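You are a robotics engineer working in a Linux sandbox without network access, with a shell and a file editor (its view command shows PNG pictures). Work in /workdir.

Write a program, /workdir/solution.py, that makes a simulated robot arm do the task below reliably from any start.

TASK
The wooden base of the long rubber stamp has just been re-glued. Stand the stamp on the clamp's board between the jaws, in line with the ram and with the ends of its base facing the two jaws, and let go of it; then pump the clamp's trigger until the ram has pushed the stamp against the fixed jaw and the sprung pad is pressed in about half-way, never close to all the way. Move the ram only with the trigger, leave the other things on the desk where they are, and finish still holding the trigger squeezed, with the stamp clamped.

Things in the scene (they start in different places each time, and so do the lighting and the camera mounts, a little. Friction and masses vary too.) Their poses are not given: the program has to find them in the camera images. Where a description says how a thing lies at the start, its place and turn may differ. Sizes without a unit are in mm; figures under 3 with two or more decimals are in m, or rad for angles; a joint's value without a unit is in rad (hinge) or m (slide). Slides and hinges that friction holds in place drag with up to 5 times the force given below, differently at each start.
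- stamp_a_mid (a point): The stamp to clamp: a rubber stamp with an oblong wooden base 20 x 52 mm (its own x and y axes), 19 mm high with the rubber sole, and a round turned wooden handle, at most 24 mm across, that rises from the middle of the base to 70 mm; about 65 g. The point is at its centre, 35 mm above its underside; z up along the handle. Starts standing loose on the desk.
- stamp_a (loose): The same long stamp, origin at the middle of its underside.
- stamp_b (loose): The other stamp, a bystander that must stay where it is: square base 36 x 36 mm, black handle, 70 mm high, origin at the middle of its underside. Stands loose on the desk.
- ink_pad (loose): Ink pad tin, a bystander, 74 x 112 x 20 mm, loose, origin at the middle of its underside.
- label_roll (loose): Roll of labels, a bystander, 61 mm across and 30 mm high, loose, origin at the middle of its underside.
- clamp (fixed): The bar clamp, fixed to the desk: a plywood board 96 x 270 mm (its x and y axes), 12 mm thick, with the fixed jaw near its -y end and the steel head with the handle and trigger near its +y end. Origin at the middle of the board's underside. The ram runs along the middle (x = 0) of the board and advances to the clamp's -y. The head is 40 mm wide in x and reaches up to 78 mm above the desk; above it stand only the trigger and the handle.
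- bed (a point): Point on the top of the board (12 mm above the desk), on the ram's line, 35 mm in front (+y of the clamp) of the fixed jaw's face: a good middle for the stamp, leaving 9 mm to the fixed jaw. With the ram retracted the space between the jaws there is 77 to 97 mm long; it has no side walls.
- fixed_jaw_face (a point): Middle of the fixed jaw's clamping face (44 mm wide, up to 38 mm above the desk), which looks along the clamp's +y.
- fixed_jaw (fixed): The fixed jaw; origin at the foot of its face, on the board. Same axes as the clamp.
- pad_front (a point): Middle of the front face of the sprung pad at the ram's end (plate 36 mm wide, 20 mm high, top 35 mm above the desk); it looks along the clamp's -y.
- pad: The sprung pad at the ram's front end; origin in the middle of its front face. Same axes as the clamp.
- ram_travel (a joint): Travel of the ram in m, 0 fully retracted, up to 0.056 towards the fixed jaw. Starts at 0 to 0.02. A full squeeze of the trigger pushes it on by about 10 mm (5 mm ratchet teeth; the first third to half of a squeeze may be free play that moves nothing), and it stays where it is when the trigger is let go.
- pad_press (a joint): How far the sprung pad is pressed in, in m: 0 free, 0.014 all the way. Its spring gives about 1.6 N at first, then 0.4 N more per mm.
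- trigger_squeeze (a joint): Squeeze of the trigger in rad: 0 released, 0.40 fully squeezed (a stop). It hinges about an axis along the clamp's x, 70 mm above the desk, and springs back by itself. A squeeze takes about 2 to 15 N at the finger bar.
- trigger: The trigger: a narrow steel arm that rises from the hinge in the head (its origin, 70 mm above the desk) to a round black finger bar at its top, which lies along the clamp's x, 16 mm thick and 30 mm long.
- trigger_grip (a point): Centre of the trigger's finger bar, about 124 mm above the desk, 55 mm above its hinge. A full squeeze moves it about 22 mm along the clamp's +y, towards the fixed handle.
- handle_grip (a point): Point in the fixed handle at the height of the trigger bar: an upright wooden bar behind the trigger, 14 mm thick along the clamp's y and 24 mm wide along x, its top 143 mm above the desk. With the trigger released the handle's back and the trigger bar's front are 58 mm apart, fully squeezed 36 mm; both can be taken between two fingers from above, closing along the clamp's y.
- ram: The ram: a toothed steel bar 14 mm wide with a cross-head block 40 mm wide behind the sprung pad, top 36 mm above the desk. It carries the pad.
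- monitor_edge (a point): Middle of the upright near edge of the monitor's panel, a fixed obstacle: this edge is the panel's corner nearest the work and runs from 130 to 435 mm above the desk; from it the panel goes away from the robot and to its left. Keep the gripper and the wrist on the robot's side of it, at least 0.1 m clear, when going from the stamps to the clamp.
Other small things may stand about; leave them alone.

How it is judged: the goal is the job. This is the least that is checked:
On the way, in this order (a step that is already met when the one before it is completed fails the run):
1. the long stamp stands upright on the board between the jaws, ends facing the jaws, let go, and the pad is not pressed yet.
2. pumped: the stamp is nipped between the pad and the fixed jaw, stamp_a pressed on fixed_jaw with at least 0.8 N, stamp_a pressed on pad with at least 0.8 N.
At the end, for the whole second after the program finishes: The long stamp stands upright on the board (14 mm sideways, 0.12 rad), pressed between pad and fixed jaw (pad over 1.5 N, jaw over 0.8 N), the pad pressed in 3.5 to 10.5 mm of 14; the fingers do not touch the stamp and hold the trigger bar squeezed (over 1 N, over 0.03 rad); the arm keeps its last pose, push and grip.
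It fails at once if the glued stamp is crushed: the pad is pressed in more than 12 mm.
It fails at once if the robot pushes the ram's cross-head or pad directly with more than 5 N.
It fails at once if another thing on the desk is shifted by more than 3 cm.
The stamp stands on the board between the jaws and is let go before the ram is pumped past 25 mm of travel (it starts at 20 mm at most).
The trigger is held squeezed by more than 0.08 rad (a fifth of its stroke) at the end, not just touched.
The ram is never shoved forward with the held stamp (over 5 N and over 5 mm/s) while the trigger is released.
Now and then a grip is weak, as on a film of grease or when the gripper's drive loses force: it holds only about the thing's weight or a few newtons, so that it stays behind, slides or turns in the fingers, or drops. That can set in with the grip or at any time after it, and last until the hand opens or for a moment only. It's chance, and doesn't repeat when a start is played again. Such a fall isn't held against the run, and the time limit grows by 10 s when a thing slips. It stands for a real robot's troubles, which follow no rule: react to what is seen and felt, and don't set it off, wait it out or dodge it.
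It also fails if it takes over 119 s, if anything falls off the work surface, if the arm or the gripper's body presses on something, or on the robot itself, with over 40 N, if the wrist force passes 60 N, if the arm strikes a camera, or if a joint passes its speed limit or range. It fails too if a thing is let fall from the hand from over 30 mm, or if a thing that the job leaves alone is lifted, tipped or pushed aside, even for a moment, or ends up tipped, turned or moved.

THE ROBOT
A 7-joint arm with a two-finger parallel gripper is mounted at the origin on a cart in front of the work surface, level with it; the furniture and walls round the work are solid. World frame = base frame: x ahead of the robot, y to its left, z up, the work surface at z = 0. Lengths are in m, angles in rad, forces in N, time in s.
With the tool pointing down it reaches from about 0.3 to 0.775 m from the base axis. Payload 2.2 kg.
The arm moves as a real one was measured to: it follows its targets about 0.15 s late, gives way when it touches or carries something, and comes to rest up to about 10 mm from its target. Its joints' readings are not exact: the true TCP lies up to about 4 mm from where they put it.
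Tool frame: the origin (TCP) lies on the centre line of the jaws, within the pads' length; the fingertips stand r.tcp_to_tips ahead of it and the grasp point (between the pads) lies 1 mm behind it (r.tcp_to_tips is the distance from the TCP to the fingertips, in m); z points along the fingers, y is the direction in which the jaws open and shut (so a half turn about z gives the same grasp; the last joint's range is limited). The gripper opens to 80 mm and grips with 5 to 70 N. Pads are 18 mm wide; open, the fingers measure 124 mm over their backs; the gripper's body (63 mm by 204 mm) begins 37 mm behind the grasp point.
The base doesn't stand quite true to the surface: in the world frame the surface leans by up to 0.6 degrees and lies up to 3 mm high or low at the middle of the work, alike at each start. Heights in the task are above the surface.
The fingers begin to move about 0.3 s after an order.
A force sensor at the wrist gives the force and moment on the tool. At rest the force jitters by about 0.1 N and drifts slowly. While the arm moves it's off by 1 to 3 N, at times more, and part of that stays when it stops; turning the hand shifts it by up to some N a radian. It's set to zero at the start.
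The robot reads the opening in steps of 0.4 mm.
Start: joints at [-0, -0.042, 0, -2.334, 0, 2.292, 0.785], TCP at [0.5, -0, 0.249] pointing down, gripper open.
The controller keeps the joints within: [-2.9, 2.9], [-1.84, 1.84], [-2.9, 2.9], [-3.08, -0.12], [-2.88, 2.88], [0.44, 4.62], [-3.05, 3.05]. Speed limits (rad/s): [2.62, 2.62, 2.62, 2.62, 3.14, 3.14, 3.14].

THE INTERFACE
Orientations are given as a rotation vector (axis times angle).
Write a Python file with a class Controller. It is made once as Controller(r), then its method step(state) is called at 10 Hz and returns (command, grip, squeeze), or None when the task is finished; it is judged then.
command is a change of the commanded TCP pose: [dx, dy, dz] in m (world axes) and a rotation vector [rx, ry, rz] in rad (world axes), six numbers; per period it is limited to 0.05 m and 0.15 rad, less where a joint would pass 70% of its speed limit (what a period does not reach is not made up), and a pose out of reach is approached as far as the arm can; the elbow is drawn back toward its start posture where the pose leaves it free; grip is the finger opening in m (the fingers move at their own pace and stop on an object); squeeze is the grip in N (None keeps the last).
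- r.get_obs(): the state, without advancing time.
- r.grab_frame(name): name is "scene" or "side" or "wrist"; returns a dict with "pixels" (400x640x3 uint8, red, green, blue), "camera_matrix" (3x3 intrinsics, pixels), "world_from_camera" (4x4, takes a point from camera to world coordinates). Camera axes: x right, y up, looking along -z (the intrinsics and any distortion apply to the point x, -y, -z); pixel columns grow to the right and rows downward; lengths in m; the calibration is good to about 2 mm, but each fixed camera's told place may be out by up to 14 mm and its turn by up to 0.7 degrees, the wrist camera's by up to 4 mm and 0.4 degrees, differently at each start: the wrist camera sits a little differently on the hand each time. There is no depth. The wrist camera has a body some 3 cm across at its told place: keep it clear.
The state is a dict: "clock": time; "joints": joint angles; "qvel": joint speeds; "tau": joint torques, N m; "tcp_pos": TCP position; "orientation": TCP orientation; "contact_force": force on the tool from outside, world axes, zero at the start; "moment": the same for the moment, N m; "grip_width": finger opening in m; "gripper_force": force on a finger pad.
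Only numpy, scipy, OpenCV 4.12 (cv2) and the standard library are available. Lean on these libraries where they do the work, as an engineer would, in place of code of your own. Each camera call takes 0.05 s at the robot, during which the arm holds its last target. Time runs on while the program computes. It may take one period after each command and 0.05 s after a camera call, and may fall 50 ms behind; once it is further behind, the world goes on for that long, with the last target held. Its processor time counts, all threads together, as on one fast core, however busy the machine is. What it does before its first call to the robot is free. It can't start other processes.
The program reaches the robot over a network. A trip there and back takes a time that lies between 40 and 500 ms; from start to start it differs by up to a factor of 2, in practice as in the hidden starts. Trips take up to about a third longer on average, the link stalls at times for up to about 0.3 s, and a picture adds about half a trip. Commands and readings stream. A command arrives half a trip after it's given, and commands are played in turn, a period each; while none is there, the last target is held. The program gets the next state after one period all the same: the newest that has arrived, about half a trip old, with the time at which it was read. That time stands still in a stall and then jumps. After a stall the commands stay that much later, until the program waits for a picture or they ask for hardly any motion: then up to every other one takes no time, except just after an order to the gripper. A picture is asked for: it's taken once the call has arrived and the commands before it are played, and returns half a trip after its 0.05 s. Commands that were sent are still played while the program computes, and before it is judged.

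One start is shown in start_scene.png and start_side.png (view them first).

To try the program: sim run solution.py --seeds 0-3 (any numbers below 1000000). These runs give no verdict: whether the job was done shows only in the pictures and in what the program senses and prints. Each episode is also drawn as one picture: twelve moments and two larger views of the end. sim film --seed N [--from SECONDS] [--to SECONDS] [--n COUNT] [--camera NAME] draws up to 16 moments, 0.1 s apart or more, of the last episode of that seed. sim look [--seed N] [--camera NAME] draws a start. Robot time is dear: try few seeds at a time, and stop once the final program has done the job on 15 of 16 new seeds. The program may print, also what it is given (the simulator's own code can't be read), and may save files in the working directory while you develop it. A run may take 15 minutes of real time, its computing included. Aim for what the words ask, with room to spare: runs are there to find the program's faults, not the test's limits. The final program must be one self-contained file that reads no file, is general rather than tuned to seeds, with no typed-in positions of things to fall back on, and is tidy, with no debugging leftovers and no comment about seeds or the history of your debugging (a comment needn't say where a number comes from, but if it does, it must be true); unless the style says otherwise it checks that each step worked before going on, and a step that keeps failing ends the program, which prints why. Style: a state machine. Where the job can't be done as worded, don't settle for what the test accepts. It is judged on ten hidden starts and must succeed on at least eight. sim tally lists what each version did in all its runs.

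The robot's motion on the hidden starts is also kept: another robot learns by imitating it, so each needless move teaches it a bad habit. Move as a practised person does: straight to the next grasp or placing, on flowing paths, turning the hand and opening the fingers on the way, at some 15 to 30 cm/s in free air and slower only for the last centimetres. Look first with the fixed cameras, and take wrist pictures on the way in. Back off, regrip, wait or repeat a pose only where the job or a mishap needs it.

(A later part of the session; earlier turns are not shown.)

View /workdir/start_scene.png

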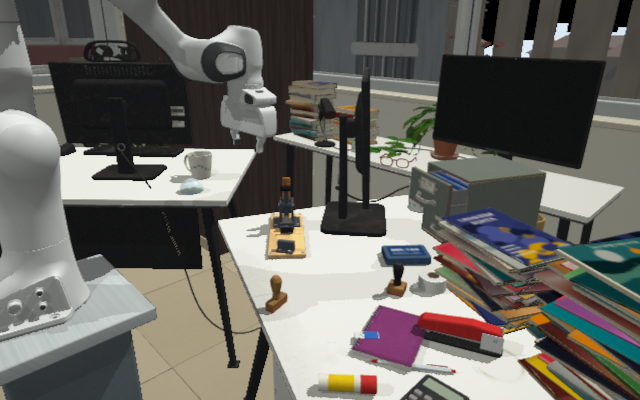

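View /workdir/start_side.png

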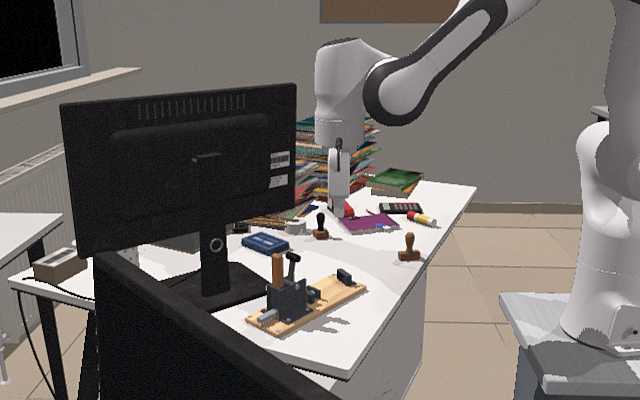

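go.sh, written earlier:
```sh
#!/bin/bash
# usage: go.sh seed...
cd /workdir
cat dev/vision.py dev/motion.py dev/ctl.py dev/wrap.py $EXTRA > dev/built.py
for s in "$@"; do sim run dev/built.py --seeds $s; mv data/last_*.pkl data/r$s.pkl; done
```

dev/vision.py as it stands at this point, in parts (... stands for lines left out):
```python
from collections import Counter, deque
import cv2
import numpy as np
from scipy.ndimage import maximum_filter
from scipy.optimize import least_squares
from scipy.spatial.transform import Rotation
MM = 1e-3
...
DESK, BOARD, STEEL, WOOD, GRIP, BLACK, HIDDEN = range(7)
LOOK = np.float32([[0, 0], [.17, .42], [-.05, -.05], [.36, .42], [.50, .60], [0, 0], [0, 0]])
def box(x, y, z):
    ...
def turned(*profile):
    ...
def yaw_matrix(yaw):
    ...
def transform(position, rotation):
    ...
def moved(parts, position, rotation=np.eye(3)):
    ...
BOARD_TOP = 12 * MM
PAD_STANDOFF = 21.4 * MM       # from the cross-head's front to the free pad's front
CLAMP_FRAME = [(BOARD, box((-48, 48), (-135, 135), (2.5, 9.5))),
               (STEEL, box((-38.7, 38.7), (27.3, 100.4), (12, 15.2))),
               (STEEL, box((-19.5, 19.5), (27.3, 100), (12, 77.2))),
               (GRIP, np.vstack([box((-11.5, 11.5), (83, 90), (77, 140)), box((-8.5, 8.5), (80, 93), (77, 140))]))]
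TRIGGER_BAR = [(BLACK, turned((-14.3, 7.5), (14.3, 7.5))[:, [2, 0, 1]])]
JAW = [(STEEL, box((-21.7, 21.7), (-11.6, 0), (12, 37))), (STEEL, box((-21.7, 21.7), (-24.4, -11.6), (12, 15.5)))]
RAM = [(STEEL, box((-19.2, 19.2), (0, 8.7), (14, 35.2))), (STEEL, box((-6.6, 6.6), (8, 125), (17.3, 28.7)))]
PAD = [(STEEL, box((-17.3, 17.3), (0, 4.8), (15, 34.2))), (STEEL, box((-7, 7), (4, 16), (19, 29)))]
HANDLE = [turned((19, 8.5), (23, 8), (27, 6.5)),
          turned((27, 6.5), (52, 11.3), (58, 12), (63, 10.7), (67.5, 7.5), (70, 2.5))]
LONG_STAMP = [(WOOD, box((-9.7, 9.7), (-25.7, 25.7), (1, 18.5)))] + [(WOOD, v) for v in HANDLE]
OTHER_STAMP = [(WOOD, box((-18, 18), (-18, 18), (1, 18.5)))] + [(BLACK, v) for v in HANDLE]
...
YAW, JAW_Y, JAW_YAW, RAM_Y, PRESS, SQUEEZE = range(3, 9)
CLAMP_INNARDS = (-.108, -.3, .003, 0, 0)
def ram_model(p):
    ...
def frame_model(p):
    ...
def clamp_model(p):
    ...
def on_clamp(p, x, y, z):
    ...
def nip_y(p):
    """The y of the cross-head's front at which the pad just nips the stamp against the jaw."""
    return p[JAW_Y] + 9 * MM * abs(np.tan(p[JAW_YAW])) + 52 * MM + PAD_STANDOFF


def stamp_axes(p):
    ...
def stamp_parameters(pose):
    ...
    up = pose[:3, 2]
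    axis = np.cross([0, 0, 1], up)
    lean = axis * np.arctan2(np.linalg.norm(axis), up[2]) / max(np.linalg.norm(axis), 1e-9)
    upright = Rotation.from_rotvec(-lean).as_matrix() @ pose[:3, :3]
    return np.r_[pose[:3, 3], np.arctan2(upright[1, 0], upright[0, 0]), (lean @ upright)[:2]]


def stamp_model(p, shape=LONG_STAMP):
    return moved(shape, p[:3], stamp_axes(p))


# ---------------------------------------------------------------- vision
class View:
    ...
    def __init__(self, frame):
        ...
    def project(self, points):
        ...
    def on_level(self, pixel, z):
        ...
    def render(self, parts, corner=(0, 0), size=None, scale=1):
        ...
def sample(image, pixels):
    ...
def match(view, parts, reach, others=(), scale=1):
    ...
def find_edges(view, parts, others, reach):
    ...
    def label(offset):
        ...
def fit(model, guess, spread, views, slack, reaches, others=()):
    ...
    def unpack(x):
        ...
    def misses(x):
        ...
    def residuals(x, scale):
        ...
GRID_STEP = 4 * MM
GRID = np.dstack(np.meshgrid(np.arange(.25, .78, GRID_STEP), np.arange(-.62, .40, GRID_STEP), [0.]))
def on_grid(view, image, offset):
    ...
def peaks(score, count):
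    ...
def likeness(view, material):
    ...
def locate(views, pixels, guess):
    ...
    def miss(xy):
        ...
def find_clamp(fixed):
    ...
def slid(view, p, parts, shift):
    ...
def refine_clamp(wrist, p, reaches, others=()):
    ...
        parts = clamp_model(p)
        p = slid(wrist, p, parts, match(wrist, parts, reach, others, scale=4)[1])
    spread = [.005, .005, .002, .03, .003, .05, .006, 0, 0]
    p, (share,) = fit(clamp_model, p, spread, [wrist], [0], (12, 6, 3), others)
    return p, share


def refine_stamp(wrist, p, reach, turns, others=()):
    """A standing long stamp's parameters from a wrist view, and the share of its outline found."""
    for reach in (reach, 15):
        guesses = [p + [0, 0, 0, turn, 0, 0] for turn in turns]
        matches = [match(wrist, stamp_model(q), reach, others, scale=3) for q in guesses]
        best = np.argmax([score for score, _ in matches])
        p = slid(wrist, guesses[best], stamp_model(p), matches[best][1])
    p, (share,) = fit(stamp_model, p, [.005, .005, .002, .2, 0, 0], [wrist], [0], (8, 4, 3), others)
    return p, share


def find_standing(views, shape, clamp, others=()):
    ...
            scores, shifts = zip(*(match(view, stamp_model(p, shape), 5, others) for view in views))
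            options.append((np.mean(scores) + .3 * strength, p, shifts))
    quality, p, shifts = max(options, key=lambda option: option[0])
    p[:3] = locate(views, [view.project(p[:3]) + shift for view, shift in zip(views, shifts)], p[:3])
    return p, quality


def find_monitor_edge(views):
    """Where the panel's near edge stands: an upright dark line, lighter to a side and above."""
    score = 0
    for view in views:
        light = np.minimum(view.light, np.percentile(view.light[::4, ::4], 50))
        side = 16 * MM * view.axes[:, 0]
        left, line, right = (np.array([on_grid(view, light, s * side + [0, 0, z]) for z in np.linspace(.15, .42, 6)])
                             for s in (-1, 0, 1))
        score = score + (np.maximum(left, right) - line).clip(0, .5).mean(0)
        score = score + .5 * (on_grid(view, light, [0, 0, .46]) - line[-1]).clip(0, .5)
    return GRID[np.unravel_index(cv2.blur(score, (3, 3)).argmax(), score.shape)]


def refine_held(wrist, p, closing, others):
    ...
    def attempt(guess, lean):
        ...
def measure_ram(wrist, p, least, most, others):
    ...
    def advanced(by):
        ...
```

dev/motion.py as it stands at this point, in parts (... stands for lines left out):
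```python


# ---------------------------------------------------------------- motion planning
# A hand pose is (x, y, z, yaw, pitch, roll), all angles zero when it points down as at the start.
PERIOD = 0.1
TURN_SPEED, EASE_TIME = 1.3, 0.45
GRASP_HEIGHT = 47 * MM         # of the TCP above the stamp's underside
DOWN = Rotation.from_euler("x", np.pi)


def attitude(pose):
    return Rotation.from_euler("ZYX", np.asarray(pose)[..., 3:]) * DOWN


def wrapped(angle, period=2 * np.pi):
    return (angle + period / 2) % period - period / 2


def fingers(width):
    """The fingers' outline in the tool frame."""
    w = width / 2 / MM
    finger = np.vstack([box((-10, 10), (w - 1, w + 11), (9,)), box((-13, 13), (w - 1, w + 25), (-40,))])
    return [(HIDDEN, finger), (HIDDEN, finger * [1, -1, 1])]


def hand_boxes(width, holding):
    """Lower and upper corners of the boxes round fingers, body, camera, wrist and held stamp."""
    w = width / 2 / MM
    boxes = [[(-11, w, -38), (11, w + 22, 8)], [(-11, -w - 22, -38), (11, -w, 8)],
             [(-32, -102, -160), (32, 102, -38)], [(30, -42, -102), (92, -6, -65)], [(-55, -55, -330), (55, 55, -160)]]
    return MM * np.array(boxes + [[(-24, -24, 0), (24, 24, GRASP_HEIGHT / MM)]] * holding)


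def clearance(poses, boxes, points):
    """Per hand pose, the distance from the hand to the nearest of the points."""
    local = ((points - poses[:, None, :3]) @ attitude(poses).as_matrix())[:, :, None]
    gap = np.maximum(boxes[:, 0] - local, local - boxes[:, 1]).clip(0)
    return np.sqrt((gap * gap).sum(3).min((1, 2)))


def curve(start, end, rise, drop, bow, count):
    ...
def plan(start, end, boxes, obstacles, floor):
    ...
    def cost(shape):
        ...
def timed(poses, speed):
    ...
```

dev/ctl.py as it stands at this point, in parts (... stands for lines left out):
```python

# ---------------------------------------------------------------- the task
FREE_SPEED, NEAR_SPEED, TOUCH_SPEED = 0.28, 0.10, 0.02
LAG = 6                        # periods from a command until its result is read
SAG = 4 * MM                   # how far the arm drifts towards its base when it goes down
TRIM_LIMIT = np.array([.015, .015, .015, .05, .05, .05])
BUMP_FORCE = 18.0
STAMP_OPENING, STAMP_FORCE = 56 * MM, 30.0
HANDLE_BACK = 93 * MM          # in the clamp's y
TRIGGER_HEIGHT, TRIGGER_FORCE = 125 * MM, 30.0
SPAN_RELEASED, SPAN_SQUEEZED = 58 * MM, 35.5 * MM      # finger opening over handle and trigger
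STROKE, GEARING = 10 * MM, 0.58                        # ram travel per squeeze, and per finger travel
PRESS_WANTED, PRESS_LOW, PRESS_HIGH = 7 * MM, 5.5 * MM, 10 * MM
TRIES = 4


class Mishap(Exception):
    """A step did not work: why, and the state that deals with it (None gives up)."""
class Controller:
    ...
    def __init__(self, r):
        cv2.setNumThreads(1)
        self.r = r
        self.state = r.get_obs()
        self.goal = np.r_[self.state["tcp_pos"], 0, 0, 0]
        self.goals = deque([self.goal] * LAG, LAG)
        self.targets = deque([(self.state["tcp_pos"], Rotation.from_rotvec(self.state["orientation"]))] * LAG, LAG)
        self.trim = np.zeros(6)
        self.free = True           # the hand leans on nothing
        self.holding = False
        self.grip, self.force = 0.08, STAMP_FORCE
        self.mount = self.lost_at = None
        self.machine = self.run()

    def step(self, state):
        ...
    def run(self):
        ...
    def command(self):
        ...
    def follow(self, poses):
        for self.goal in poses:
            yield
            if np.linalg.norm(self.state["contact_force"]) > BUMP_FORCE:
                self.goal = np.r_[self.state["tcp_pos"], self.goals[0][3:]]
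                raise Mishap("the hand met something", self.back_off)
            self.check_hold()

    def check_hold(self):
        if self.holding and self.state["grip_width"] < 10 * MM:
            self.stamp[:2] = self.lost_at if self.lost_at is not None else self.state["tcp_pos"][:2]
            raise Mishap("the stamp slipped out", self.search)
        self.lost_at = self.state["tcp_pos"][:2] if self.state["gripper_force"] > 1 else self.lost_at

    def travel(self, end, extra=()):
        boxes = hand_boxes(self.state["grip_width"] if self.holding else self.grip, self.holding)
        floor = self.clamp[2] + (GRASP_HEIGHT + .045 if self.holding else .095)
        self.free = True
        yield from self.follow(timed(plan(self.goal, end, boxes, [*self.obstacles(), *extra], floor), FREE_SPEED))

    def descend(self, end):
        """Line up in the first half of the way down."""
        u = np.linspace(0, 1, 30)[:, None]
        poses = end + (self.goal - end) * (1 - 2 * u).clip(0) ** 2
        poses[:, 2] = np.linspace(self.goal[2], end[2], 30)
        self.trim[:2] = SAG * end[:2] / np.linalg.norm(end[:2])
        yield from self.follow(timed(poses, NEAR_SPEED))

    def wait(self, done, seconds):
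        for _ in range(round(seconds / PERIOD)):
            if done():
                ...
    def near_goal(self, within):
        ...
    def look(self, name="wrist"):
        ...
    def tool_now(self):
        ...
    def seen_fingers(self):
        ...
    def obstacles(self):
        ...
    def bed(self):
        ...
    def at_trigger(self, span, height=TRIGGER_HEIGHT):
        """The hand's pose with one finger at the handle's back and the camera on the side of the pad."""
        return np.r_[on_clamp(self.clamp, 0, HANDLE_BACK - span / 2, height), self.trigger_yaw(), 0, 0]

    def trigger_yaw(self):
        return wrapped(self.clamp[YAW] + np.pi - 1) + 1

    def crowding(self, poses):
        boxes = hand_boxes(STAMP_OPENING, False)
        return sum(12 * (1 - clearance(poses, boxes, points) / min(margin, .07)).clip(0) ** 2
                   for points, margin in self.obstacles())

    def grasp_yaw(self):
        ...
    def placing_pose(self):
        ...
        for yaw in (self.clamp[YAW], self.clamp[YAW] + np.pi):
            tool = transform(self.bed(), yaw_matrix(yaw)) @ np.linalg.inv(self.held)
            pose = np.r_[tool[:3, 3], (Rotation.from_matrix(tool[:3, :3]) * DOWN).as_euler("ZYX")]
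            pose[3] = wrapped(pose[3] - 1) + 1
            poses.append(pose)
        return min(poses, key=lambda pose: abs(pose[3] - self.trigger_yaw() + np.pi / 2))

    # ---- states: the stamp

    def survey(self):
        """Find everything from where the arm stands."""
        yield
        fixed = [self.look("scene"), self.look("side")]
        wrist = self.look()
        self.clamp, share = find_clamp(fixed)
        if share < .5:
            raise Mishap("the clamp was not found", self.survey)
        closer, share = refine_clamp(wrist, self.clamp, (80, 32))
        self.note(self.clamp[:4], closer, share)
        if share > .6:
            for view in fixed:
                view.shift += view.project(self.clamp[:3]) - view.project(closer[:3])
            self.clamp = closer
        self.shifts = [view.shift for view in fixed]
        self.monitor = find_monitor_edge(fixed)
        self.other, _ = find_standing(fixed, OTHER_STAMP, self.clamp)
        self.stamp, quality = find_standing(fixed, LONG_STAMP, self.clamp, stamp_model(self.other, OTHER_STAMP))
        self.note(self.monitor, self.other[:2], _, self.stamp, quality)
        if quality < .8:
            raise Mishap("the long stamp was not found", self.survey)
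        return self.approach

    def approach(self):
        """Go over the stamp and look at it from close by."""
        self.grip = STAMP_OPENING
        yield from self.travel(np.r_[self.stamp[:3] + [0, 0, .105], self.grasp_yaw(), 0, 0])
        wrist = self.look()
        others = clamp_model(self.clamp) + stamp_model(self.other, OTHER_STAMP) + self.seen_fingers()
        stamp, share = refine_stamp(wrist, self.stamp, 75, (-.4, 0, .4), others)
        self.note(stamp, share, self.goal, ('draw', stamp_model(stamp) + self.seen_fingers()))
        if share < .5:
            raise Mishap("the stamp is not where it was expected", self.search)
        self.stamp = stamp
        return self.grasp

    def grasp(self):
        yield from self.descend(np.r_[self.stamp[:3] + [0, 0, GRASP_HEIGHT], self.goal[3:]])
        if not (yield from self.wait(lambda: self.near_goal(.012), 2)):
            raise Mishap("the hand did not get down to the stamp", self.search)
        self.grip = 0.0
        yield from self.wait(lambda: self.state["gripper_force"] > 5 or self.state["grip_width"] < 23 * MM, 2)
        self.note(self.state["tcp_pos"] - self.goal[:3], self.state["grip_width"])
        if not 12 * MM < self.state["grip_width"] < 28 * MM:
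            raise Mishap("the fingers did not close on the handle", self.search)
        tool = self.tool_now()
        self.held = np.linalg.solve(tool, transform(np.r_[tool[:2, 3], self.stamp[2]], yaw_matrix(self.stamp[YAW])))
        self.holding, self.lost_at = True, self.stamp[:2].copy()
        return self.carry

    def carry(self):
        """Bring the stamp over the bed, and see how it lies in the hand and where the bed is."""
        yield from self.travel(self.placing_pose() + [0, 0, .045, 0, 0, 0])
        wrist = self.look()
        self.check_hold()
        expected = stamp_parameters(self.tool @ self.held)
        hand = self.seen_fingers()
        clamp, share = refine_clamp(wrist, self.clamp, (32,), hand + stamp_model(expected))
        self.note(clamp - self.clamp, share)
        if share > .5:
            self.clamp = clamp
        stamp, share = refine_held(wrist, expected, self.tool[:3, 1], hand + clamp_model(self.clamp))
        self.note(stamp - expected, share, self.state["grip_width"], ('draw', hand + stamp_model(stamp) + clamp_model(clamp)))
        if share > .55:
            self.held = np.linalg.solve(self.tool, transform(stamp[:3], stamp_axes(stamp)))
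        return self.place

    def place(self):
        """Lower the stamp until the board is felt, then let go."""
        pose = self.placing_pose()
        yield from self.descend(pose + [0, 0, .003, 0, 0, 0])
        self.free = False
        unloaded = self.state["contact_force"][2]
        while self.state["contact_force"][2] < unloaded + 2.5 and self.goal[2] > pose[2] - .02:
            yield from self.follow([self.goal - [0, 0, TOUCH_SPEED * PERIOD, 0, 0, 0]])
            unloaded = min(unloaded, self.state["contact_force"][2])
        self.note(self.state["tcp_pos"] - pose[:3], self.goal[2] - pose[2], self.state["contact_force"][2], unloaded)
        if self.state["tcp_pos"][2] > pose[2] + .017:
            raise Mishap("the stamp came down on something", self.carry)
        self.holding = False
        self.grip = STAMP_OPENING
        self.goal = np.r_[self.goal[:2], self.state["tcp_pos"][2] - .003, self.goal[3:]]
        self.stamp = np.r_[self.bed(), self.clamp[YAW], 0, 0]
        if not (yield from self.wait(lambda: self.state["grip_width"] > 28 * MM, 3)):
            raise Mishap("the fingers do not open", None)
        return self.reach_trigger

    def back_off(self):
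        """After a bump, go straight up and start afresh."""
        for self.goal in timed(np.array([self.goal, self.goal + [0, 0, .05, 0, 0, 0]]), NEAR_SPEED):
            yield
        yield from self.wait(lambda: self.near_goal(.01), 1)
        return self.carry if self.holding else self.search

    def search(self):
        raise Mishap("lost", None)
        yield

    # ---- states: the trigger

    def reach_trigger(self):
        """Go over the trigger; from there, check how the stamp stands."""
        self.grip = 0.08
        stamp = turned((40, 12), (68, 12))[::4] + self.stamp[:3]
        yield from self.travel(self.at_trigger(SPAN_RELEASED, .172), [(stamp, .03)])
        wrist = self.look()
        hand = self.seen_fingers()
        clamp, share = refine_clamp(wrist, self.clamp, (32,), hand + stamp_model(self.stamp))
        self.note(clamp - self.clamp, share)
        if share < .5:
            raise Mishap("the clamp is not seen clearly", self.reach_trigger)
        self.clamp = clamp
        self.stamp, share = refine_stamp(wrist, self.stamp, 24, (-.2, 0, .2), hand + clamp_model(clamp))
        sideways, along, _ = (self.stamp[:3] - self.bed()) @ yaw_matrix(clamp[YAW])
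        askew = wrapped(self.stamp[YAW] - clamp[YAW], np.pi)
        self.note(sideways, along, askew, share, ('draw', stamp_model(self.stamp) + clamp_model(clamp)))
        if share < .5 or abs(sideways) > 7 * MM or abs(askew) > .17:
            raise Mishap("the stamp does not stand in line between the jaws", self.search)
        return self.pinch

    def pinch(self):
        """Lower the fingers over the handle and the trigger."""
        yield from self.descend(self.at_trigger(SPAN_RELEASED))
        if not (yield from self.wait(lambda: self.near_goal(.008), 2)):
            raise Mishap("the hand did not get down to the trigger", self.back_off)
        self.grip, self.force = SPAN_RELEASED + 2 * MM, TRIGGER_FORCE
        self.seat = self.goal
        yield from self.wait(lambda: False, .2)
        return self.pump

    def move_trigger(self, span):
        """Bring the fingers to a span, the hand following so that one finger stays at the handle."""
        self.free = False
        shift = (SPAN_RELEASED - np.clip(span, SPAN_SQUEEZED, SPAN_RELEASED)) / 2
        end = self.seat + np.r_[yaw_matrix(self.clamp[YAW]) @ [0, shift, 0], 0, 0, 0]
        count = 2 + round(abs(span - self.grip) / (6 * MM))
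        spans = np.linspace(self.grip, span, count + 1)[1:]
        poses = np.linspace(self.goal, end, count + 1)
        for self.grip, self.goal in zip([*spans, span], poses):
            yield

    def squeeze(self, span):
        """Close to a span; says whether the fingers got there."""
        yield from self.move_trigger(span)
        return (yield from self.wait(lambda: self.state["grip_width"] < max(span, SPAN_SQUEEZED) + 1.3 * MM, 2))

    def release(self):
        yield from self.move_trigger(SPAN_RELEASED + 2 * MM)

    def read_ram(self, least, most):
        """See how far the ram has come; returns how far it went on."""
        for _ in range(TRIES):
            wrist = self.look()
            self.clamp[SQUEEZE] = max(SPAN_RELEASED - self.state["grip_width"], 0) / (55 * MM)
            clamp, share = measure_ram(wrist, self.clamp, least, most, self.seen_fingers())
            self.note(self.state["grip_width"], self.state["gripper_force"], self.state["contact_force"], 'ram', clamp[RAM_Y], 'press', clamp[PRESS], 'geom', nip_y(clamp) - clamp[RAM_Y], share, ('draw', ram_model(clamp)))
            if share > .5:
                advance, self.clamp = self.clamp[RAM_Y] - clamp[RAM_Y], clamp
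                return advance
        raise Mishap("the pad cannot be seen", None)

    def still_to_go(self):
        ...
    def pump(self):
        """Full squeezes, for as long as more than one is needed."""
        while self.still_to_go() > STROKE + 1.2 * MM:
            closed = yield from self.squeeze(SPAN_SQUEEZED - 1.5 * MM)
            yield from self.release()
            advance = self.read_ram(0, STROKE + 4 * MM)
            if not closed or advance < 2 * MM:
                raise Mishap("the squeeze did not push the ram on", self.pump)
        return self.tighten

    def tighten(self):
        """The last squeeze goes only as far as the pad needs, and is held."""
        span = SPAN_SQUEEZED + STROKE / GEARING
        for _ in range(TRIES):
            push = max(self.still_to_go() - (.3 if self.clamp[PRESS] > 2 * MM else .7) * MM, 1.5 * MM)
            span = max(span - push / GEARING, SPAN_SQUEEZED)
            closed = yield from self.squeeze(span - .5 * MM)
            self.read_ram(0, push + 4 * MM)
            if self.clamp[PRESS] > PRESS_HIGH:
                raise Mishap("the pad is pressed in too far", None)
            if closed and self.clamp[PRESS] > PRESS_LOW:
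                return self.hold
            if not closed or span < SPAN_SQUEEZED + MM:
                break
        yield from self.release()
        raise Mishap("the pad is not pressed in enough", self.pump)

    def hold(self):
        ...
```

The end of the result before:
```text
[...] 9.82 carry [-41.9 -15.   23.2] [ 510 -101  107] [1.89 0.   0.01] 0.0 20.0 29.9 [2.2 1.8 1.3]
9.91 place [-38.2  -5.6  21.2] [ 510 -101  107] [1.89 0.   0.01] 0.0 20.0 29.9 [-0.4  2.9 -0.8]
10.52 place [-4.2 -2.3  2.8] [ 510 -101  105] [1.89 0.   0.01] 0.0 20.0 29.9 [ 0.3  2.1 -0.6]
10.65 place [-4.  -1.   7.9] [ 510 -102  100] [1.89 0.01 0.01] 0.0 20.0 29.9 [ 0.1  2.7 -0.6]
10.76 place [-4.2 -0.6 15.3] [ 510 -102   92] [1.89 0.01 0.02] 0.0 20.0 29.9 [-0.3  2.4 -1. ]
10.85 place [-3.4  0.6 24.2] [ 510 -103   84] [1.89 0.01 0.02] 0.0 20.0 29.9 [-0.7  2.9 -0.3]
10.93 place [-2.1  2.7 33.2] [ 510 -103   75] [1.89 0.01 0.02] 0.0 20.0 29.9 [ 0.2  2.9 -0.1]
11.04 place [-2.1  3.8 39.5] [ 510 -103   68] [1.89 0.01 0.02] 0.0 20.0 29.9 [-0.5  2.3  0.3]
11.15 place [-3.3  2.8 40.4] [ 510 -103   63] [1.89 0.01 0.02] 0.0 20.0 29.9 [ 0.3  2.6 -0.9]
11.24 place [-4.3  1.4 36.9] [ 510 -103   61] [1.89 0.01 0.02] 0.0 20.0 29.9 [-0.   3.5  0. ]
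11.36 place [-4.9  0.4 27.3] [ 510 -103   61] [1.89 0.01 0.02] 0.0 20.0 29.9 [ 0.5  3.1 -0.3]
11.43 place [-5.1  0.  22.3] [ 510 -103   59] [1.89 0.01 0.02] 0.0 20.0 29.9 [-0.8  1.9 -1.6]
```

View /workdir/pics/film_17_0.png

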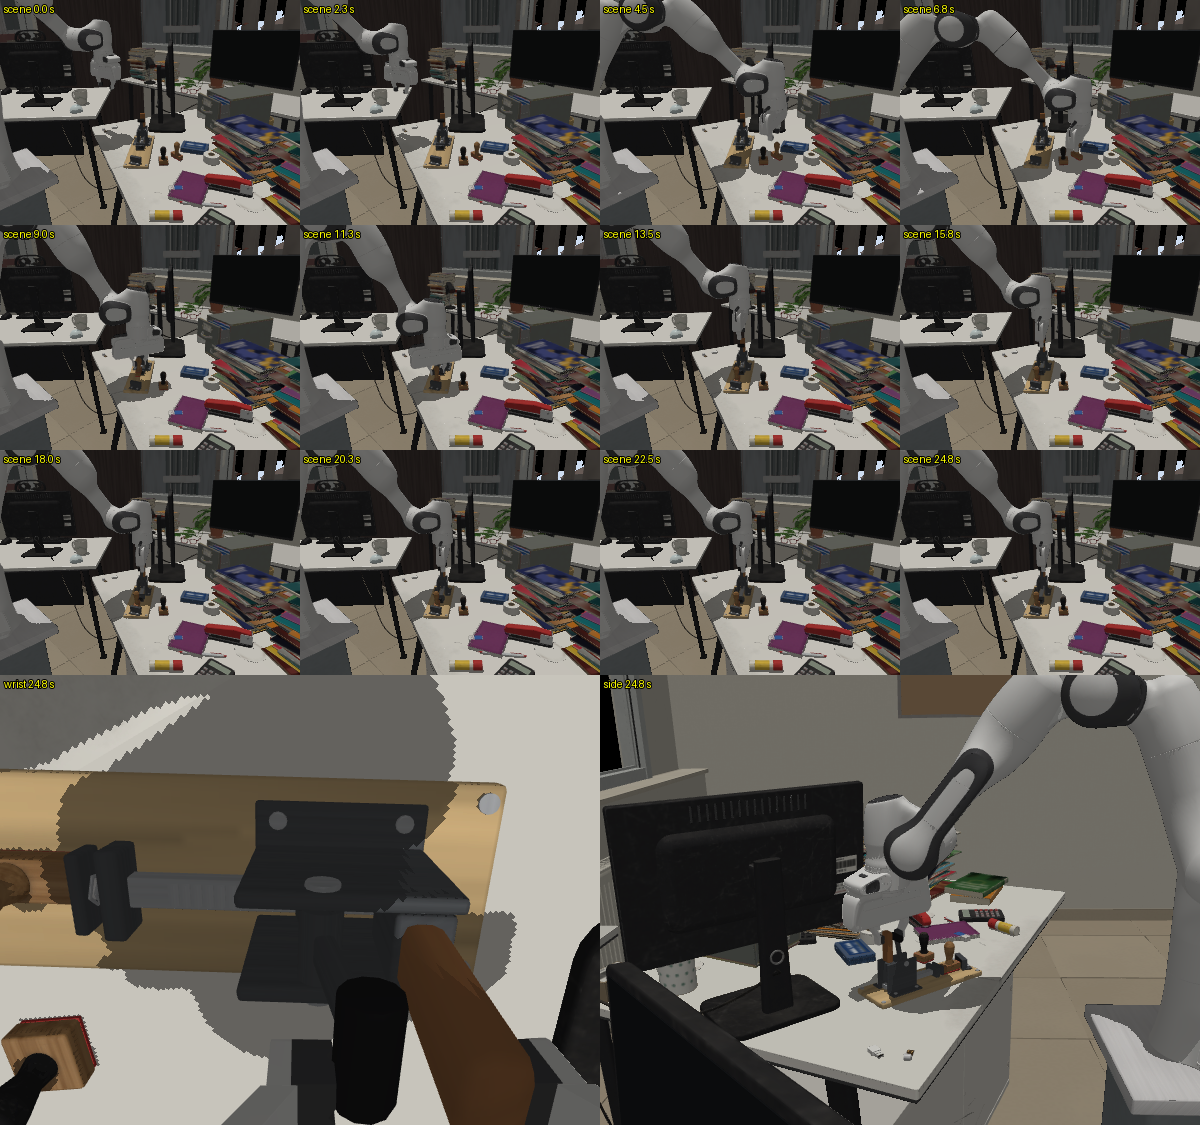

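```bash
cd /workdir; python3 - <<'E'
def rep(s,a,b):
    assert s.count(a)==1,(a,s.count(a)); return s.replace(a,b)
s=open('dev/vision.py').read()
s=rep(s,"+ 52 * MM + PAD_STANDOFF","+ 53.3 * MM + PAD_STANDOFF")
s=rep(s,'''nips the stamp against the jaw."""''','''nips the stamp against the jaw:
    a corner of the 52 mm base meets the askew face, and the faces lie just outside their outlines."""''')
s=rep(s,'''def stamp_model(''','''def stands(p):
    return np.hypot(p[4], p[5]) < .3


def stamp_model(''')
s=rep(s,'''"""A standing long stamp's parameters''','''"""The long stamp's parameters''')
s=rep(s,'''    p, (share,) = fit(stamp_model, p, [.005, .005, .002, .2, 0, 0], [wrist], [0], (8, 4, 3), others)
    return p, share
''','''    return fit_stamp(wrist, p, others)
''')
s=rep(s,'''def refine_stamp(''','''def fit_stamp(wrist, p, others):
    lean = 0 if stands(p) else .08
    p, (share,) = fit(stamp_model, p, [.005, .005, .002, .2, lean, lean], [wrist], [0], (10, 5, 3), others)
    return p, share


def refine_stamp(''')
s=rep(s,'''def find_monitor_edge(''','''def find_loose(wrist, clamp, others):
    """The long stamp's parameters and the share of its outline found, wherever it is in a wrist
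    view: standing, or lying on a side or an end of its base, on the desk or on the board."""
    known = wrist.render(others)
    redder = wrist.colour[..., 0] - np.median(wrist.colour[::4, ::4, 0][known[::4, ::4] == DESK])
    if (known == BOARD).any():
        redder = np.where(known == BOARD, 2 * (redder - np.median(redder[known == BOARD])), redder)
    wood = redder.clip(0, .35) * likeness(wrist, WOOD) * (cv2.dilate(known, np.ones((7, 7))) <= STEEL)
    wood = cv2.GaussianBlur(cv2.resize(np.float32(wood), None, fx=.25, fy=.25, interpolation=cv2.INTER_AREA), (0, 0), 6)
    spots = sorted(np.argwhere(wood == maximum_filter(wood, 15)), key=lambda at: -wood[tuple(at)])[:2]
    postures = [(0, (0, 0), 12), (.01, (0, 1.52), 24), (.0245, (1.22, 0), 24)]   # height, lean, yaws to try
    best = None, 0.0
    for row, column in spots:
        for height, lean, count in postures:
            guesses = []
            for yaw in np.arange(count) * np.pi / 12:
                p = np.r_[0, 0, clamp[2] + height, yaw, lean]
                middle = stamp_axes(p) @ [0, 0, .028]
                p[:2] = (wrist.on_level(4. * np.array([column, row]), p[2] + middle[2]) - middle)[:2]
                x, y, _ = abs((p[:3] - clamp[:3]) @ yaw_matrix(clamp[YAW]))
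                p[2] += BOARD_TOP * (x < 48 * MM and y < 135 * MM)
                score, shift = match(wrist, stamp_model(p), 21, others, scale=3)
                guesses.append((score, slid(wrist, p, stamp_model(p), shift)))
            guesses.sort(key=lambda guess: -guess[0])
            best = max([best] + [fit_stamp(wrist, p, others) for _, p in guesses[:2]], key=lambda result: result[1])
        if best[1] > .75:
            break
    return best


def wood_map(views):
    """How much each point of the desk looks like wood in the fixed views."""
    return cv2.GaussianBlur(sum(on_grid(view, likeness(view, WOOD), [0, 0, .012]) for view in views), (0, 0), 4)


def find_monitor_edge(''')
open('dev/vision.py','w').write(s)

s=open('dev/motion.py').read()
a=s.index('def hand_boxes'); b=s.index('def clearance')
s=s[:a]+'''def hand_boxes(width, held=None):
    """Lower and upper corners of the boxes round fingers, body, camera, wrist and held stamp."""
    w = width / 2 / MM
    boxes = MM * np.array([[(-11, w, -38), (11, w + 22, 8)], [(-11, -w - 22, -38), (11, -w, 8)],
                           [(-32, -102, -160), (32, 102, -38)], [(30, -42, -102), (92, -6, -65)],
                           [(-55, -55, -330), (55, 55, -160)]])
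    if held is None:
        return boxes
    base = LONG_STAMP[0][1] @ held[:3, :3].T + held[:3, 3]
    return np.r_[boxes, [[base.min(0), base.max(0)]]]


'''+s[b:]
s=rep(s,"GRASP_HEIGHT = 47 * MM         # of the TCP above the stamp's underside\n","")
open('dev/motion.py','w').write(s)

s=open('dev/ctl.py').read()
s=rep(s,"STAMP_OPENING, STAMP_FORCE =","GRASP_HEIGHT = 47 * MM         # of the TCP above the stamp's underside\nSTAMP_OPENING, STAMP_FORCE =")
s=rep(s,"STROKE, GEARING =","SPAN_CLEAR = 66 * MM                                   # lets the trigger spring all the way back\nSTROKE, GEARING =")
s=rep(s,"        self.holding = False\n        self.grip, self.force","        self.held = None           # the stamp's pose in the tool frame, while it is held\n        self.grip, self.force")
s=rep(s,"self.mount = self.lost_at = None","self.mount = None          # the tool's pose in the wrist camera's frame")
a=s.index('    def check_hold'); b=s.index('    def descend')
s=s[:a]+'''    def check_hold(self):
        """Keep track of where the held stamp last was, and notice when it is gone."""
        if self.held is None:
            return
        if self.state["grip_width"] < 10 * MM:
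            raise Mishap("the stamp slipped out", self.search)
        if self.state["grip_width"] > 18 * MM:
            self.stamp[:2] = self.state["tcp_pos"][:2]

    def travel(self, end, extra=()):
        boxes = hand_boxes(max(self.state["grip_width"], self.grip), self.held)
        obstacles = [*self.obstacles(), *extra]
        self.free = True
        path = plan(self.goal, end, boxes, obstacles, self.clamp[2] + CRUISE_HEIGHT)
        self.note('path', np.linalg.norm(np.diff(path[:, :3], axis=0), axis=1).sum(), np.linalg.norm(path[0, :3] - path[-1, :3]), path[:, 2].max(), *[clearance(path, boxes, q)[[0, 10, 20, 30, 40, 50, 59]] for q, _ in obstacles[2:3]], [clearance(path, boxes, q).min() for q, _ in obstacles])
        yield from self.follow(timed(path, FREE_SPEED))

'''+s[b:]
s=rep(s,"LAG = 6 ","CRUISE_HEIGHT = 95 * MM        # of the TCP; carries the stamp over the low things on the desk\nLAG = 6 ")
a=s.index('    def crowding'); b=s.index('    # ---- states: the stamp')
s=s[:a]+'''    def stamp_obstacle(self):
        return np.vstack([v[::5] for _, v in stamp_model(self.stamp)]), .025

    def in_line(self):
        """Whether the stamp stands on the board between the jaws, its ends facing them."""
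        sideways, along, _ = (self.stamp[:3] - self.bed()) @ yaw_matrix(self.clamp[YAW])
        askew = wrapped(self.stamp[YAW] - self.clamp[YAW], np.pi)
        self.note('in line', sideways, along, askew)
        return stands(self.stamp) and abs(sideways) < 7 * MM and abs(along) < 35 * MM and abs(askew) < .17

    def roomiest(self, poses, cost):
        """Of some poses of the open hand, the best for their own cost, for room and for little turning."""
        boxes = hand_boxes(STAMP_OPENING)
        cost = cost + abs(poses[:, 3] - self.goal[3])
        for points, margin in self.obstacles():
            cost += 12 * (1 - clearance(poses, boxes, points) / min(margin, .07)).clip(0) ** 2
        return poses[cost.argmin()]

    def grasp_point(self):
        point = self.stamp[:3] + stamp_axes(self.stamp) @ [0, 0, GRASP_HEIGHT]
        return point if stands(self.stamp) else point + [0, 0, 4 * MM]

    def grasp_pose(self):
        """A standing stamp's round handle can be taken from any side; the hand should come to lie
        across the clamp. A fallen stamp is taken aslant from its top, so that it can be righted."""
        if stands(self.stamp):
            across = (YAWS - self.stamp[YAW]) % np.pi
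            placed = self.trigger_yaw() - np.pi + across
            cost = abs(placed - YAWS) + np.pi - across + 20 * (abs(across - np.pi / 2) - .75).clip(0)
            return self.roomiest(upright_poses(self.grasp_point()), cost)
        x, y, _ = stamp_axes(self.stamp)[:, 2]
        ways = np.array([(np.arctan2(y, x) + np.pi, -.75), (np.arctan2(y, x) + np.pi, -.55), (np.arctan2(y, x), .6)])
        ways[:, 0] = wrapped(ways[:, 0] - .4) + .4
        cost = np.array([0, .5, 1.5]) + 20 * (abs(ways[:, 0] - .4) - 2.3).clip(0)
        return self.roomiest(np.c_[np.tile(self.grasp_point(), (3, 1)), ways, np.zeros(3)], cost)

    def placing_pose(self):
        """The hand's pose that stands the stamp, as it is held, on the bed: the camera towards the
        head, or, if the hand has to lean, leaning to the clamp's open side."""
        options = []
        for yaw in (self.clamp[YAW], self.clamp[YAW] + np.pi):
            tool = transform(self.bed(), yaw_matrix(yaw)) @ np.linalg.inv(self.held)
            pose = np.r_[tool[:3, 3], (Rotation.from_matrix(tool[:3, :3]) * DOWN).as_euler("ZYX")]
            pose[3] = wrapped(pose[3] - 1) + 1
            lean = -tool[:3, 2] @ yaw_matrix(self.clamp[YAW])[:, 0]
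            options.append((abs(pose[3] - self.trigger_yaw() + np.pi / 2) + 10 * max(lean - .3, 0), pose))
        return min(options, key=lambda option: option[0])[1]

    def surroundings(self):
        """What a wrist view shows apart from the long stamp."""
        return clamp_model(self.clamp) + stamp_model(self.other, OTHER_STAMP) + self.seen_fingers()

'''+s[b:]
s=rep(s,"        self.shifts = [view.shift for view in fixed]\n","        self.first_views = fixed\n")
a=s.index('    def approach'); b=s.index('        if not (yield from self.wait(lambda: self.near_goal(.012)')
s=s[:a]+'''    def approach(self):
        """Go over the stamp and look at it from close by."""
        self.grip = STAMP_OPENING
        yield from self.travel(self.grasp_pose() + [0, 0, .058, 0, 0, 0])
        wrist = self.look()
        stamp, share = refine_stamp(wrist, self.stamp, 75, (-.4, 0, .4), self.surroundings())
        self.note(stamp, share, self.goal, ('draw', stamp_model(stamp) + self.seen_fingers()))
        if share < .5:
            raise Mishap("the stamp is not where it was expected", self.search)
        self.stamp = stamp
        return self.grasp

    def grasp(self):
        yield from self.descend(np.r_[self.grasp_point(), self.goal[3:]])
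'''+s[b:]
a=s.index('        tool = self.tool_now()\n        self.held'); b=s.index('        return self.carry\n\n    def carry')
s=s[:a]+'''        self.held = np.linalg.solve(self.tool_now(), transform(self.stamp[:3], stamp_axes(self.stamp)))
        self.held[1, 3] = -GRASP_HEIGHT * self.held[1, 2]      # the fingers have centred the handle
'''+s[b:]
s=rep(s,"        self.holding = False\n","        self.held = None\n")
s=rep(s,"pose[2] - .02:","pose[2] - .025:")
a=s.index('        return self.carry if self.holding'); b=s.index('    # ---- states: the trigger')
s=s[:a]+'''        return self.search if self.held is None else self.carry

    def search(self):
        """Look for the stamp from above where it was last, or else where the fixed views have changed."""
        self.held, self.grip = None, STAMP_OPENING
        self.goal = (self.goal + np.r_[self.state["tcp_pos"], self.goal[3:]]) / 2
        above = np.r_[self.stamp[:2], .17]
        yield from self.travel(self.roomiest(upright_poses(above), 0), [self.stamp_obstacle()])
        yield from self.wait(lambda: self.near_goal(.01), 1)
        stamp, share = find_loose(self.look(), self.clamp, self.surroundings())
        self.note(stamp if share else 0, share, ('draw', stamp_model(stamp) if share else []))
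        if share < .55:
            views = [self.look("scene"), self.look("side")]
            for view, first in zip(views, self.first_views):
                view.shift = first.shift
            change = wood_map(views) - .7 * wood_map(self.first_views)
            self.stamp = np.r_[peaks(change, 1)[0][1], 0, 0, 0]
            raise Mishap("the stamp is not in the wrist's view", self.search)
        self.stamp = stamp
        return self.reach_trigger if self.in_line() else self.approach

'''+s[b:]
s=rep(s,"        self.goal = (self.goal + np.r_[self.state[\"tcp_pos\"], self.goal[3:]]) / 2\n","")
s=rep(s,'''        stamp = turned((40, 12), (68, 12))[::4] + self.stamp[:3]
''','')
s=rep(s,"[(stamp, .03)])","[self.stamp_obstacle()])")
a=s.index('        self.stamp, share = refine_stamp(wrist, self.stamp, 24'); b=s.index('            raise Mishap("the stamp does not stand')
s=s[:a]+'''        self.stamp, share = refine_stamp(wrist, self.stamp, 24, (-.2, 0, .2), self.surroundings())
        self.note(share, ('draw', stamp_model(self.stamp) + clamp_model(clamp)))
        if share < .5 or not self.in_line():
'''+s[b:]
s=rep(s,'''        hand = self.seen_fingers()
        clamp, share = refine_clamp(wrist, self.clamp, (32,), hand + stamp_model(self.stamp))''','''        clamp, share = refine_clamp(wrist, self.clamp, (32,), self.seen_fingers() + stamp_model(self.stamp))''')
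a=s.index('        yield from self.descend(self.at_trigger'); b=s.index('    def read_ram')
s=s[:a]+'''        yield from self.descend(self.at_trigger(SPAN_RELEASED))
        self.grip, self.force = SPAN_CLEAR, TRIGGER_FORCE
        if not (yield from self.wait(lambda: self.near_goal(.005), 2) or self.near_goal(.008)):
            raise Mishap("the hand did not get down to the trigger", self.back_off)
        self.seat = self.goal
        return self.pump

    def move_trigger(self, span):
        """Bring the fingers to a span, the hand following so that one finger stays at the handle.
        The fingers start later than the arm, so their order goes one period ahead."""
        self.free = False
        count = 1 + round(abs(span - self.grip) / (7 * MM))
        spans = np.linspace(self.grip, span, count + 1)
        for self.grip, reached in zip([*spans[1:], span], spans):
            shift = (SPAN_RELEASED - np.clip(reached, SPAN_SQUEEZED, SPAN_RELEASED + 3 * MM)) / 2
            self.goal = self.seat + np.r_[yaw_matrix(self.clamp[YAW]) @ [0, shift, 0], 0, 0, 0]
            yield

'''+s[b:]
s=s.replace("yield from self.wait(lambda: self.near_goal(.005), 2) or self.near_goal(.008))","yield from self.wait(lambda: self.near_goal(.007), 2))")
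s=rep(s,'''            closed = yield from self.squeeze(SPAN_SQUEEZED - 1.5 * MM)
            yield from self.release()
            advance = self.read_ram(0, STROKE + 4 * MM)
            if not closed or advance < 2 * MM:''','''            yield from self.move_trigger(SPAN_SQUEEZED - 1.5 * MM)
            yield
            yield from self.move_trigger(SPAN_CLEAR)
            if self.read_ram(0, STROKE + 4 * MM) < 2 * MM:''')
s=rep(s,'''            closed = yield from self.squeeze(span - .5 * MM)
''','''            yield from self.move_trigger(span - .5 * MM)
            yield from self.wait(lambda: self.state["grip_width"] > span, 1)
            closed = yield from self.wait(lambda: self.state["grip_width"] < span + MM, 2)
''').replace('''            yield from self.wait(lambda: self.state["grip_width"] > span, 1)
''','')
s=rep(s,"        yield from self.release()\n","        yield from self.move_trigger(SPAN_CLEAR)\n")
open('dev/ctl.py','w').write(s)
s=open('dev/motion.py').read()
s=rep(s,"def wrapped(",'''def upright_poses(position):
    return np.c_[np.tile(position, (len(YAWS), 1)), YAWS, np.zeros((len(YAWS), 2))]


def wrapped(''')
s=rep(s,"DOWN =","YAWS = np.radians(np.arange(-100, 151, 5.))\nDOWN =")
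open('dev/motion.py','w').write(s)
E
dev/go.sh 4 5 6 7
```

```text
seed 4: ran (24.32 s, 0.77 s of it while the program computed)
  peaks (forces smoothed over 0.04 s; joint_speed as a share of its limit): {'wrist_N': 9.74, 'joint_speed': 0.28}
  printed:
    0.0 survey
    1.3 [ 0.5724 -0.0565  0.     -0.8545] [ 0.5755 -0.07   -0.0024 -0.8517 -0.1077 -0.3035 -0.004   0.      0.    ] 0.9454
    1.3 [ 0.614 -0.3    0.   ] [ 0.5134 -0.3923] 1.5291 [ 0.4674 -0.2649  0.      0.6283  0.      0.    ] 1.5828
    1.3 approach
    1.3 path 0.3029 0.3029 0.2484 [0.2002 0.1872 0.1595 0.1275 0.0996 0.0644 0.0588] [0.0754 0.078  0.0588]
    4.0 [ 0.4629 -0.2699 -0.0026  0.6263  0.      0.    ] 0.8654 [ 0.4674 -0.2649  0.105  -0.2618  0.      0.    ]
    4.0 grasp
    6.5 [0.0014 0.0003 0.0015] 0.0208
    6.5 carry
    6.5 path 0.222 0.175 0.1149 [0.0617 0.0838 0.1064 0.0872 0.0986 0.1019 0.0931] [0.0199 0.0393 0.0617]
    9.0 [-0.0003 -0.0001  0.0014  0.0045  0.0002 -0.0134 -0.0002  0.      0.    ] 0.8245
    9.0 [ 0.0012 -0.0012 -0.0027 -0.0055 -0.0112  0.0113] 0.9518 0.0208
    9.0 place
    10.9 [-0.0039 -0.0017 -0.0031] -0.017 1.9123 -1.5013
    11.7 reach_trigger
    11.7 path 0.2246 0.1765 0.1784 [0.092  0.1035 0.1216 0.1364 0.1524 0.1478 0.1374] [0.0136 0.2305 0.092  0.0131]
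    13.9 [ 0.0008 -0.0009 -0.0003 -0.0015 -0.0013 -0.0053 -0.0003  0.      0.    ] 0.8055
    13.9 0.9032
    13.9 in line -0.0031 -0.0018 0.01
    13.9 pinch
    15.2 pump
    17.2 0.0631 0.0 [1.9576 0.317  0.2621] ram -0.013 press 0.0001 geom -0.0181 0.9512
    19.2 0.0639 0.0 [1.8165 0.3647 0.0116] ram -0.023 press -0.0001 geom -0.0081 0.9535
    21.2 0.0639 0.0 [ 1.5346  0.5333 -0.2039] ram -0.0329 press 0.0039 geom 0.0018 0.9925
    21.2 tighten
    22.8 0.048 16.2166 [ 8.8988 -1.7273 -5.247 ] ram -0.0369 press 0.0079 geom 0.0058 1.0
    22.8 hold
    22.8 0.048 16.2166
    clamped, the pad pressed in 7.9 mm
seed 4 drawn, picture: /workdir/pics/film_20_4.png
1 run
seed 5: ran (32.4 s, 2.35 s of it while the program computed)
  peaks (forces smoothed over 0.04 s; joint_speed as a share of its limit): {'wrist_N': 10.81, 'joint_speed': 0.39}
  printed:
    0.0 survey
    1.2 [ 0.5224 -0.11    0.     -0.7464] [ 0.5259 -0.1148 -0.0011 -0.7449 -0.1087 -0.3138  0.0128  0.      0.    ] 0.9045
    1.2 [ 0.614 -0.3    0.   ] [ 0.5244 -0.4238] 1.04 [ 0.6722 -0.5158  0.      2.5133  0.      0.    ] 0.7424
    survey: the long stamp was not found; going to survey
    1.2 survey
    2.9 [ 0.5224 -0.11    0.     -0.7468] [ 0.5259 -0.1148 -0.0011 -0.7449 -0.1086 -0.3122  0.0127  0.      0.    ] 0.9048
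    2.9 [ 0.614 -0.3    0.   ] [ 0.5244 -0.4238] 1.0427 [ 0.674  -0.5152  0.      2.5133  0.      0.    ] 0.7506
    survey: the long stamp was not found; going to survey
    2.9 survey
    4.8 [ 0.5224 -0.11    0.     -0.7466] [ 0.5259 -0.1148 -0.0011 -0.7449 -0.1086 -0.312   0.0128  0.      0.    ] 0.9045
    4.8 [ 0.614 -0.3    0.   ] [ 0.5237 -0.4237] 1.0284 [ 0.6703 -0.5165  0.      2.5133  0.      0.    ] 0.7418
    survey: the long stamp was not found; going to survey
    4.8 survey
    6.7 [ 0.5224 -0.1099  0.     -0.7463] [ 0.5259 -0.1148 -0.0011 -0.7449 -0.1086 -0.3116  0.0127  0.      0.    ] 0.9076
    6.7 [ 0.614 -0.3    0.   ] [ 0.6378 -0.5359] 0.9933 [ 0.525  -0.4249  0.      0.6283  0.      0.    ] 1.75
    6.7 approach
    6.7 path 0.6025 0.4492 0.2484 [0.2002 0.2581 0.252  0.209  0.1329 0.0794 0.0498] [0.112  0.1143 0.0498]
    10.5 [ 0.5194 -0.4291 -0.0014  0.8991  0.      0.    ] 0.8824 [ 0.525  -0.4249  0.105  -0.1745  0.      0.    ]
    10.5 grasp
    12.8 [ 0.0016 -0.0004  0.0015] 0.0208
    12.8 carry
    12.8 path 0.4057 0.2722 0.1616 [0.0568 0.0662 0.0871 0.1106 0.1194 0.1169 0.0899] [0.02   0.0928 0.0568]
    15.6 [-0.0002  0.0033  0.001   0.0027  0.0008 -0.0074 -0.0003  0.      0.    ] 0.8292
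    15.6 [ 0.0009 -0.0009 -0.0017 -0.0505 -0.004   0.0083] 0.963 0.0208
    15.6 place
    17.6 [-0.0032 -0.0017 -0.0039] -0.017 3.9991 -1.4939
    18.3 reach_trigger
    18.3 path 0.234 0.1779 0.1896 [0.0935 0.105  0.1241 0.1432 0.1503 0.1531 0.1423] [0.0146 0.3172 0.0935 0.0113]
    20.4 [-0.0023  0.0007 -0.0006 -0.0019 -0.0012 -0.0055 -0.0005  0.      0.    ] 0.8429
    20.4 0.8737
    20.4 in line -0.0029 -0.0012 0.0196
    20.4 pinch
    21.7 pump
    23.6 0.0605 0.0 [-0.3731 -2.004  -0.1858] ram 0.002 press 0.0001 geom -0.0333 0.916
    25.5 0.0612 0.0 [ 0.0706 -2.0797  0.1033] ram -0.0081 press 0.0001 geom -0.0232 0.9256
    27.4 0.0631 0.0 [ 0.4019 -1.5359  0.0312] ram -0.0182 press 0.0 geom -0.0131 0.9593
    29.4 0.0616 0.0828 [-0.699  -2.0223 -0.5545] ram -0.0282 press 0.0001 geom -0.0031 0.9632
    29.4 tighten
    30.9 0.0363 11.2826 [ 5.903  -2.8582 -4.5905] ram -0.0377 press 0.0089 geom 0.0064 1.0
    30.9 hold
    30.9 0.0363 11.2826
    clamped, the pad pressed in 8.9 mm
seed 5 drawn, picture: /workdir/pics/film_21_5.png
1 run
seed 6: ran (23.92 s, 0.93 s of it while the program computed)
  peaks (forces smoothed over 0.04 s; joint_speed as a share of its limit): {'wrist_N': 10.94, 'joint_speed': 0.33}
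  printed:
    0.0 survey
    0.9 [ 0.4746 -0.1805  0.     -0.6907] [ 0.4756 -0.1948  0.0022 -0.6898 -0.108  -0.3     0.0006  0.      0.    ] 0.9077
    0.9 [ 0.61  -0.296  0.   ] [ 0.5189 -0.3985] 1.6037 [ 0.4358 -0.4432  0.      1.885   0.      0.    ] 1.4107
    0.9 approach
    0.9 path 0.493 0.4701 0.2484 [0.1946 0.1967 0.1617 0.1316 0.1023 0.12   0.1335] [0.0617 0.0675 0.1014]
    4.4 [ 0.4334 -0.4461  0.002   1.9212  0.      0.    ] 0.951 [ 0.4358 -0.4432  0.105   0.      0.      0.    ]
    4.4 grasp
    6.6 [ 0.0012 -0.0003  0.0027] 0.0223
    6.6 carry
    6.6 path 0.2332 0.2052 0.1234 [0.1373 0.1252 0.1067 0.1004 0.1137 0.1083 0.1016] [0.0199 0.0415 0.1004]
    8.4 [ 0.0002  0.0009  0.0016 -0.0016  0.0001 -0.0243 -0.0008  0.      0.    ] 0.8171
    8.4 [ 0.0013  0.0003  0.0025  0.0095  0.0025 -0.0129] 0.8312 0.0219
    8.4 place
    10.1 [-0.002   0.0011  0.0002] -0.013 4.365 -1.8319
    10.8 reach_trigger
    10.8 path 0.2455 0.1785 0.1872 [0.1048 0.109  0.1118 0.1113 0.1369 0.1378 0.1135] [0.0078 0.0692 0.1048 0.0123]
    13.6 [ 0.0017  0.0018  0.0002  0.002  -0.0009  0.0033 -0.0004  0.      0.    ] 0.789
    13.6 0.8587
    13.6 in line -0.0026 -0.0009 0.0079
    13.6 pinch
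    14.9 pump
    17.0 0.0624 0.0 [-2.1128 -2.2608  0.1646] ram -0.0083 press 0.0001 geom -0.0227 0.9262
    19.0 0.0631 0.0 [-2.0266 -1.829   0.2314] ram -0.0187 press -0.0001 geom -0.0124 0.96
    21.0 0.0631 0.0 [-1.7561 -1.774   0.2874] ram -0.0286 press -0.0 geom -0.0024 0.9624
    21.0 tighten
    22.5 0.0374 11.484 [ 2.3551 -1.3737 -2.589 ] ram -0.0381 press 0.0081 geom 0.007 1.0
    22.5 hold
    22.5 0.0374 11.484
    clamped, the pad pressed in 8.1 mm
seed 6 drawn, picture: /workdir/pics/film_22_6.png
1 run
seed 7: ran (7.64 s, 1.97 s of it while the program computed)
  peaks (forces smoothed over 0.04 s; joint_speed as a share of its limit): {'wrist_N': 0.05, 'joint_speed': 0.0}
  printed:
    0.0 survey
    1.0 [ 0.4721 -0.1868  0.     -0.777 ] [ 0.4707 -0.193   0.0008 -0.769  -0.1087 -0.3005 -0.0021  0.      0.    ] 0.9251
    1.0 [ 0.614 -0.304  0.   ] [ 0.5339 -0.433 ] 1.5555 [ 0.6587 -0.5674  0.      2.5133  0.      0.    ] 0.7233
    survey: the long stamp was not found; going to survey
    1.0 survey
    2.5 [ 0.4721 -0.1868  0.     -0.7769] [ 0.4707 -0.193   0.0008 -0.769  -0.1088 -0.3012 -0.0022  0.      0.    ] 0.928
    2.5 [ 0.614 -0.304  0.   ] [ 0.5343 -0.4339] 1.5661 [ 0.6559 -0.5674  0.      2.5133  0.      0.    ] 0.7144
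    survey: the long stamp was not found; going to survey
    2.5 survey
    3.8 [ 0.4731 -0.1858  0.     -0.7773] [ 0.4707 -0.193   0.0009 -0.7688 -0.1088 -0.3018 -0.0021  0.      0.    ] 0.9193
    3.8 [ 0.614 -0.304  0.   ] [ 0.529  -0.4373] 1.543 [ 0.6593 -0.5656  0.      2.5133  0.      0.    ] 0.731
    survey: the long stamp was not found; going to survey
    3.8 survey
    5.7 [ 0.4731 -0.1858  0.     -0.7773] [ 0.4707 -0.193   0.0008 -0.7688 -0.1087 -0.3021 -0.0022  0.      0.    ] 0.9251
    5.7 [ 0.614 -0.304  0.   ] [ 0.529  -0.4373] 1.5421 [ 0.6593 -0.5656  0.      2.5133  0.      0.    ] 0.7311
    survey: the long stamp was not found; giving up
seed 7 drawn, picture: /workdir/pics/film_23_7.png
1 run
```

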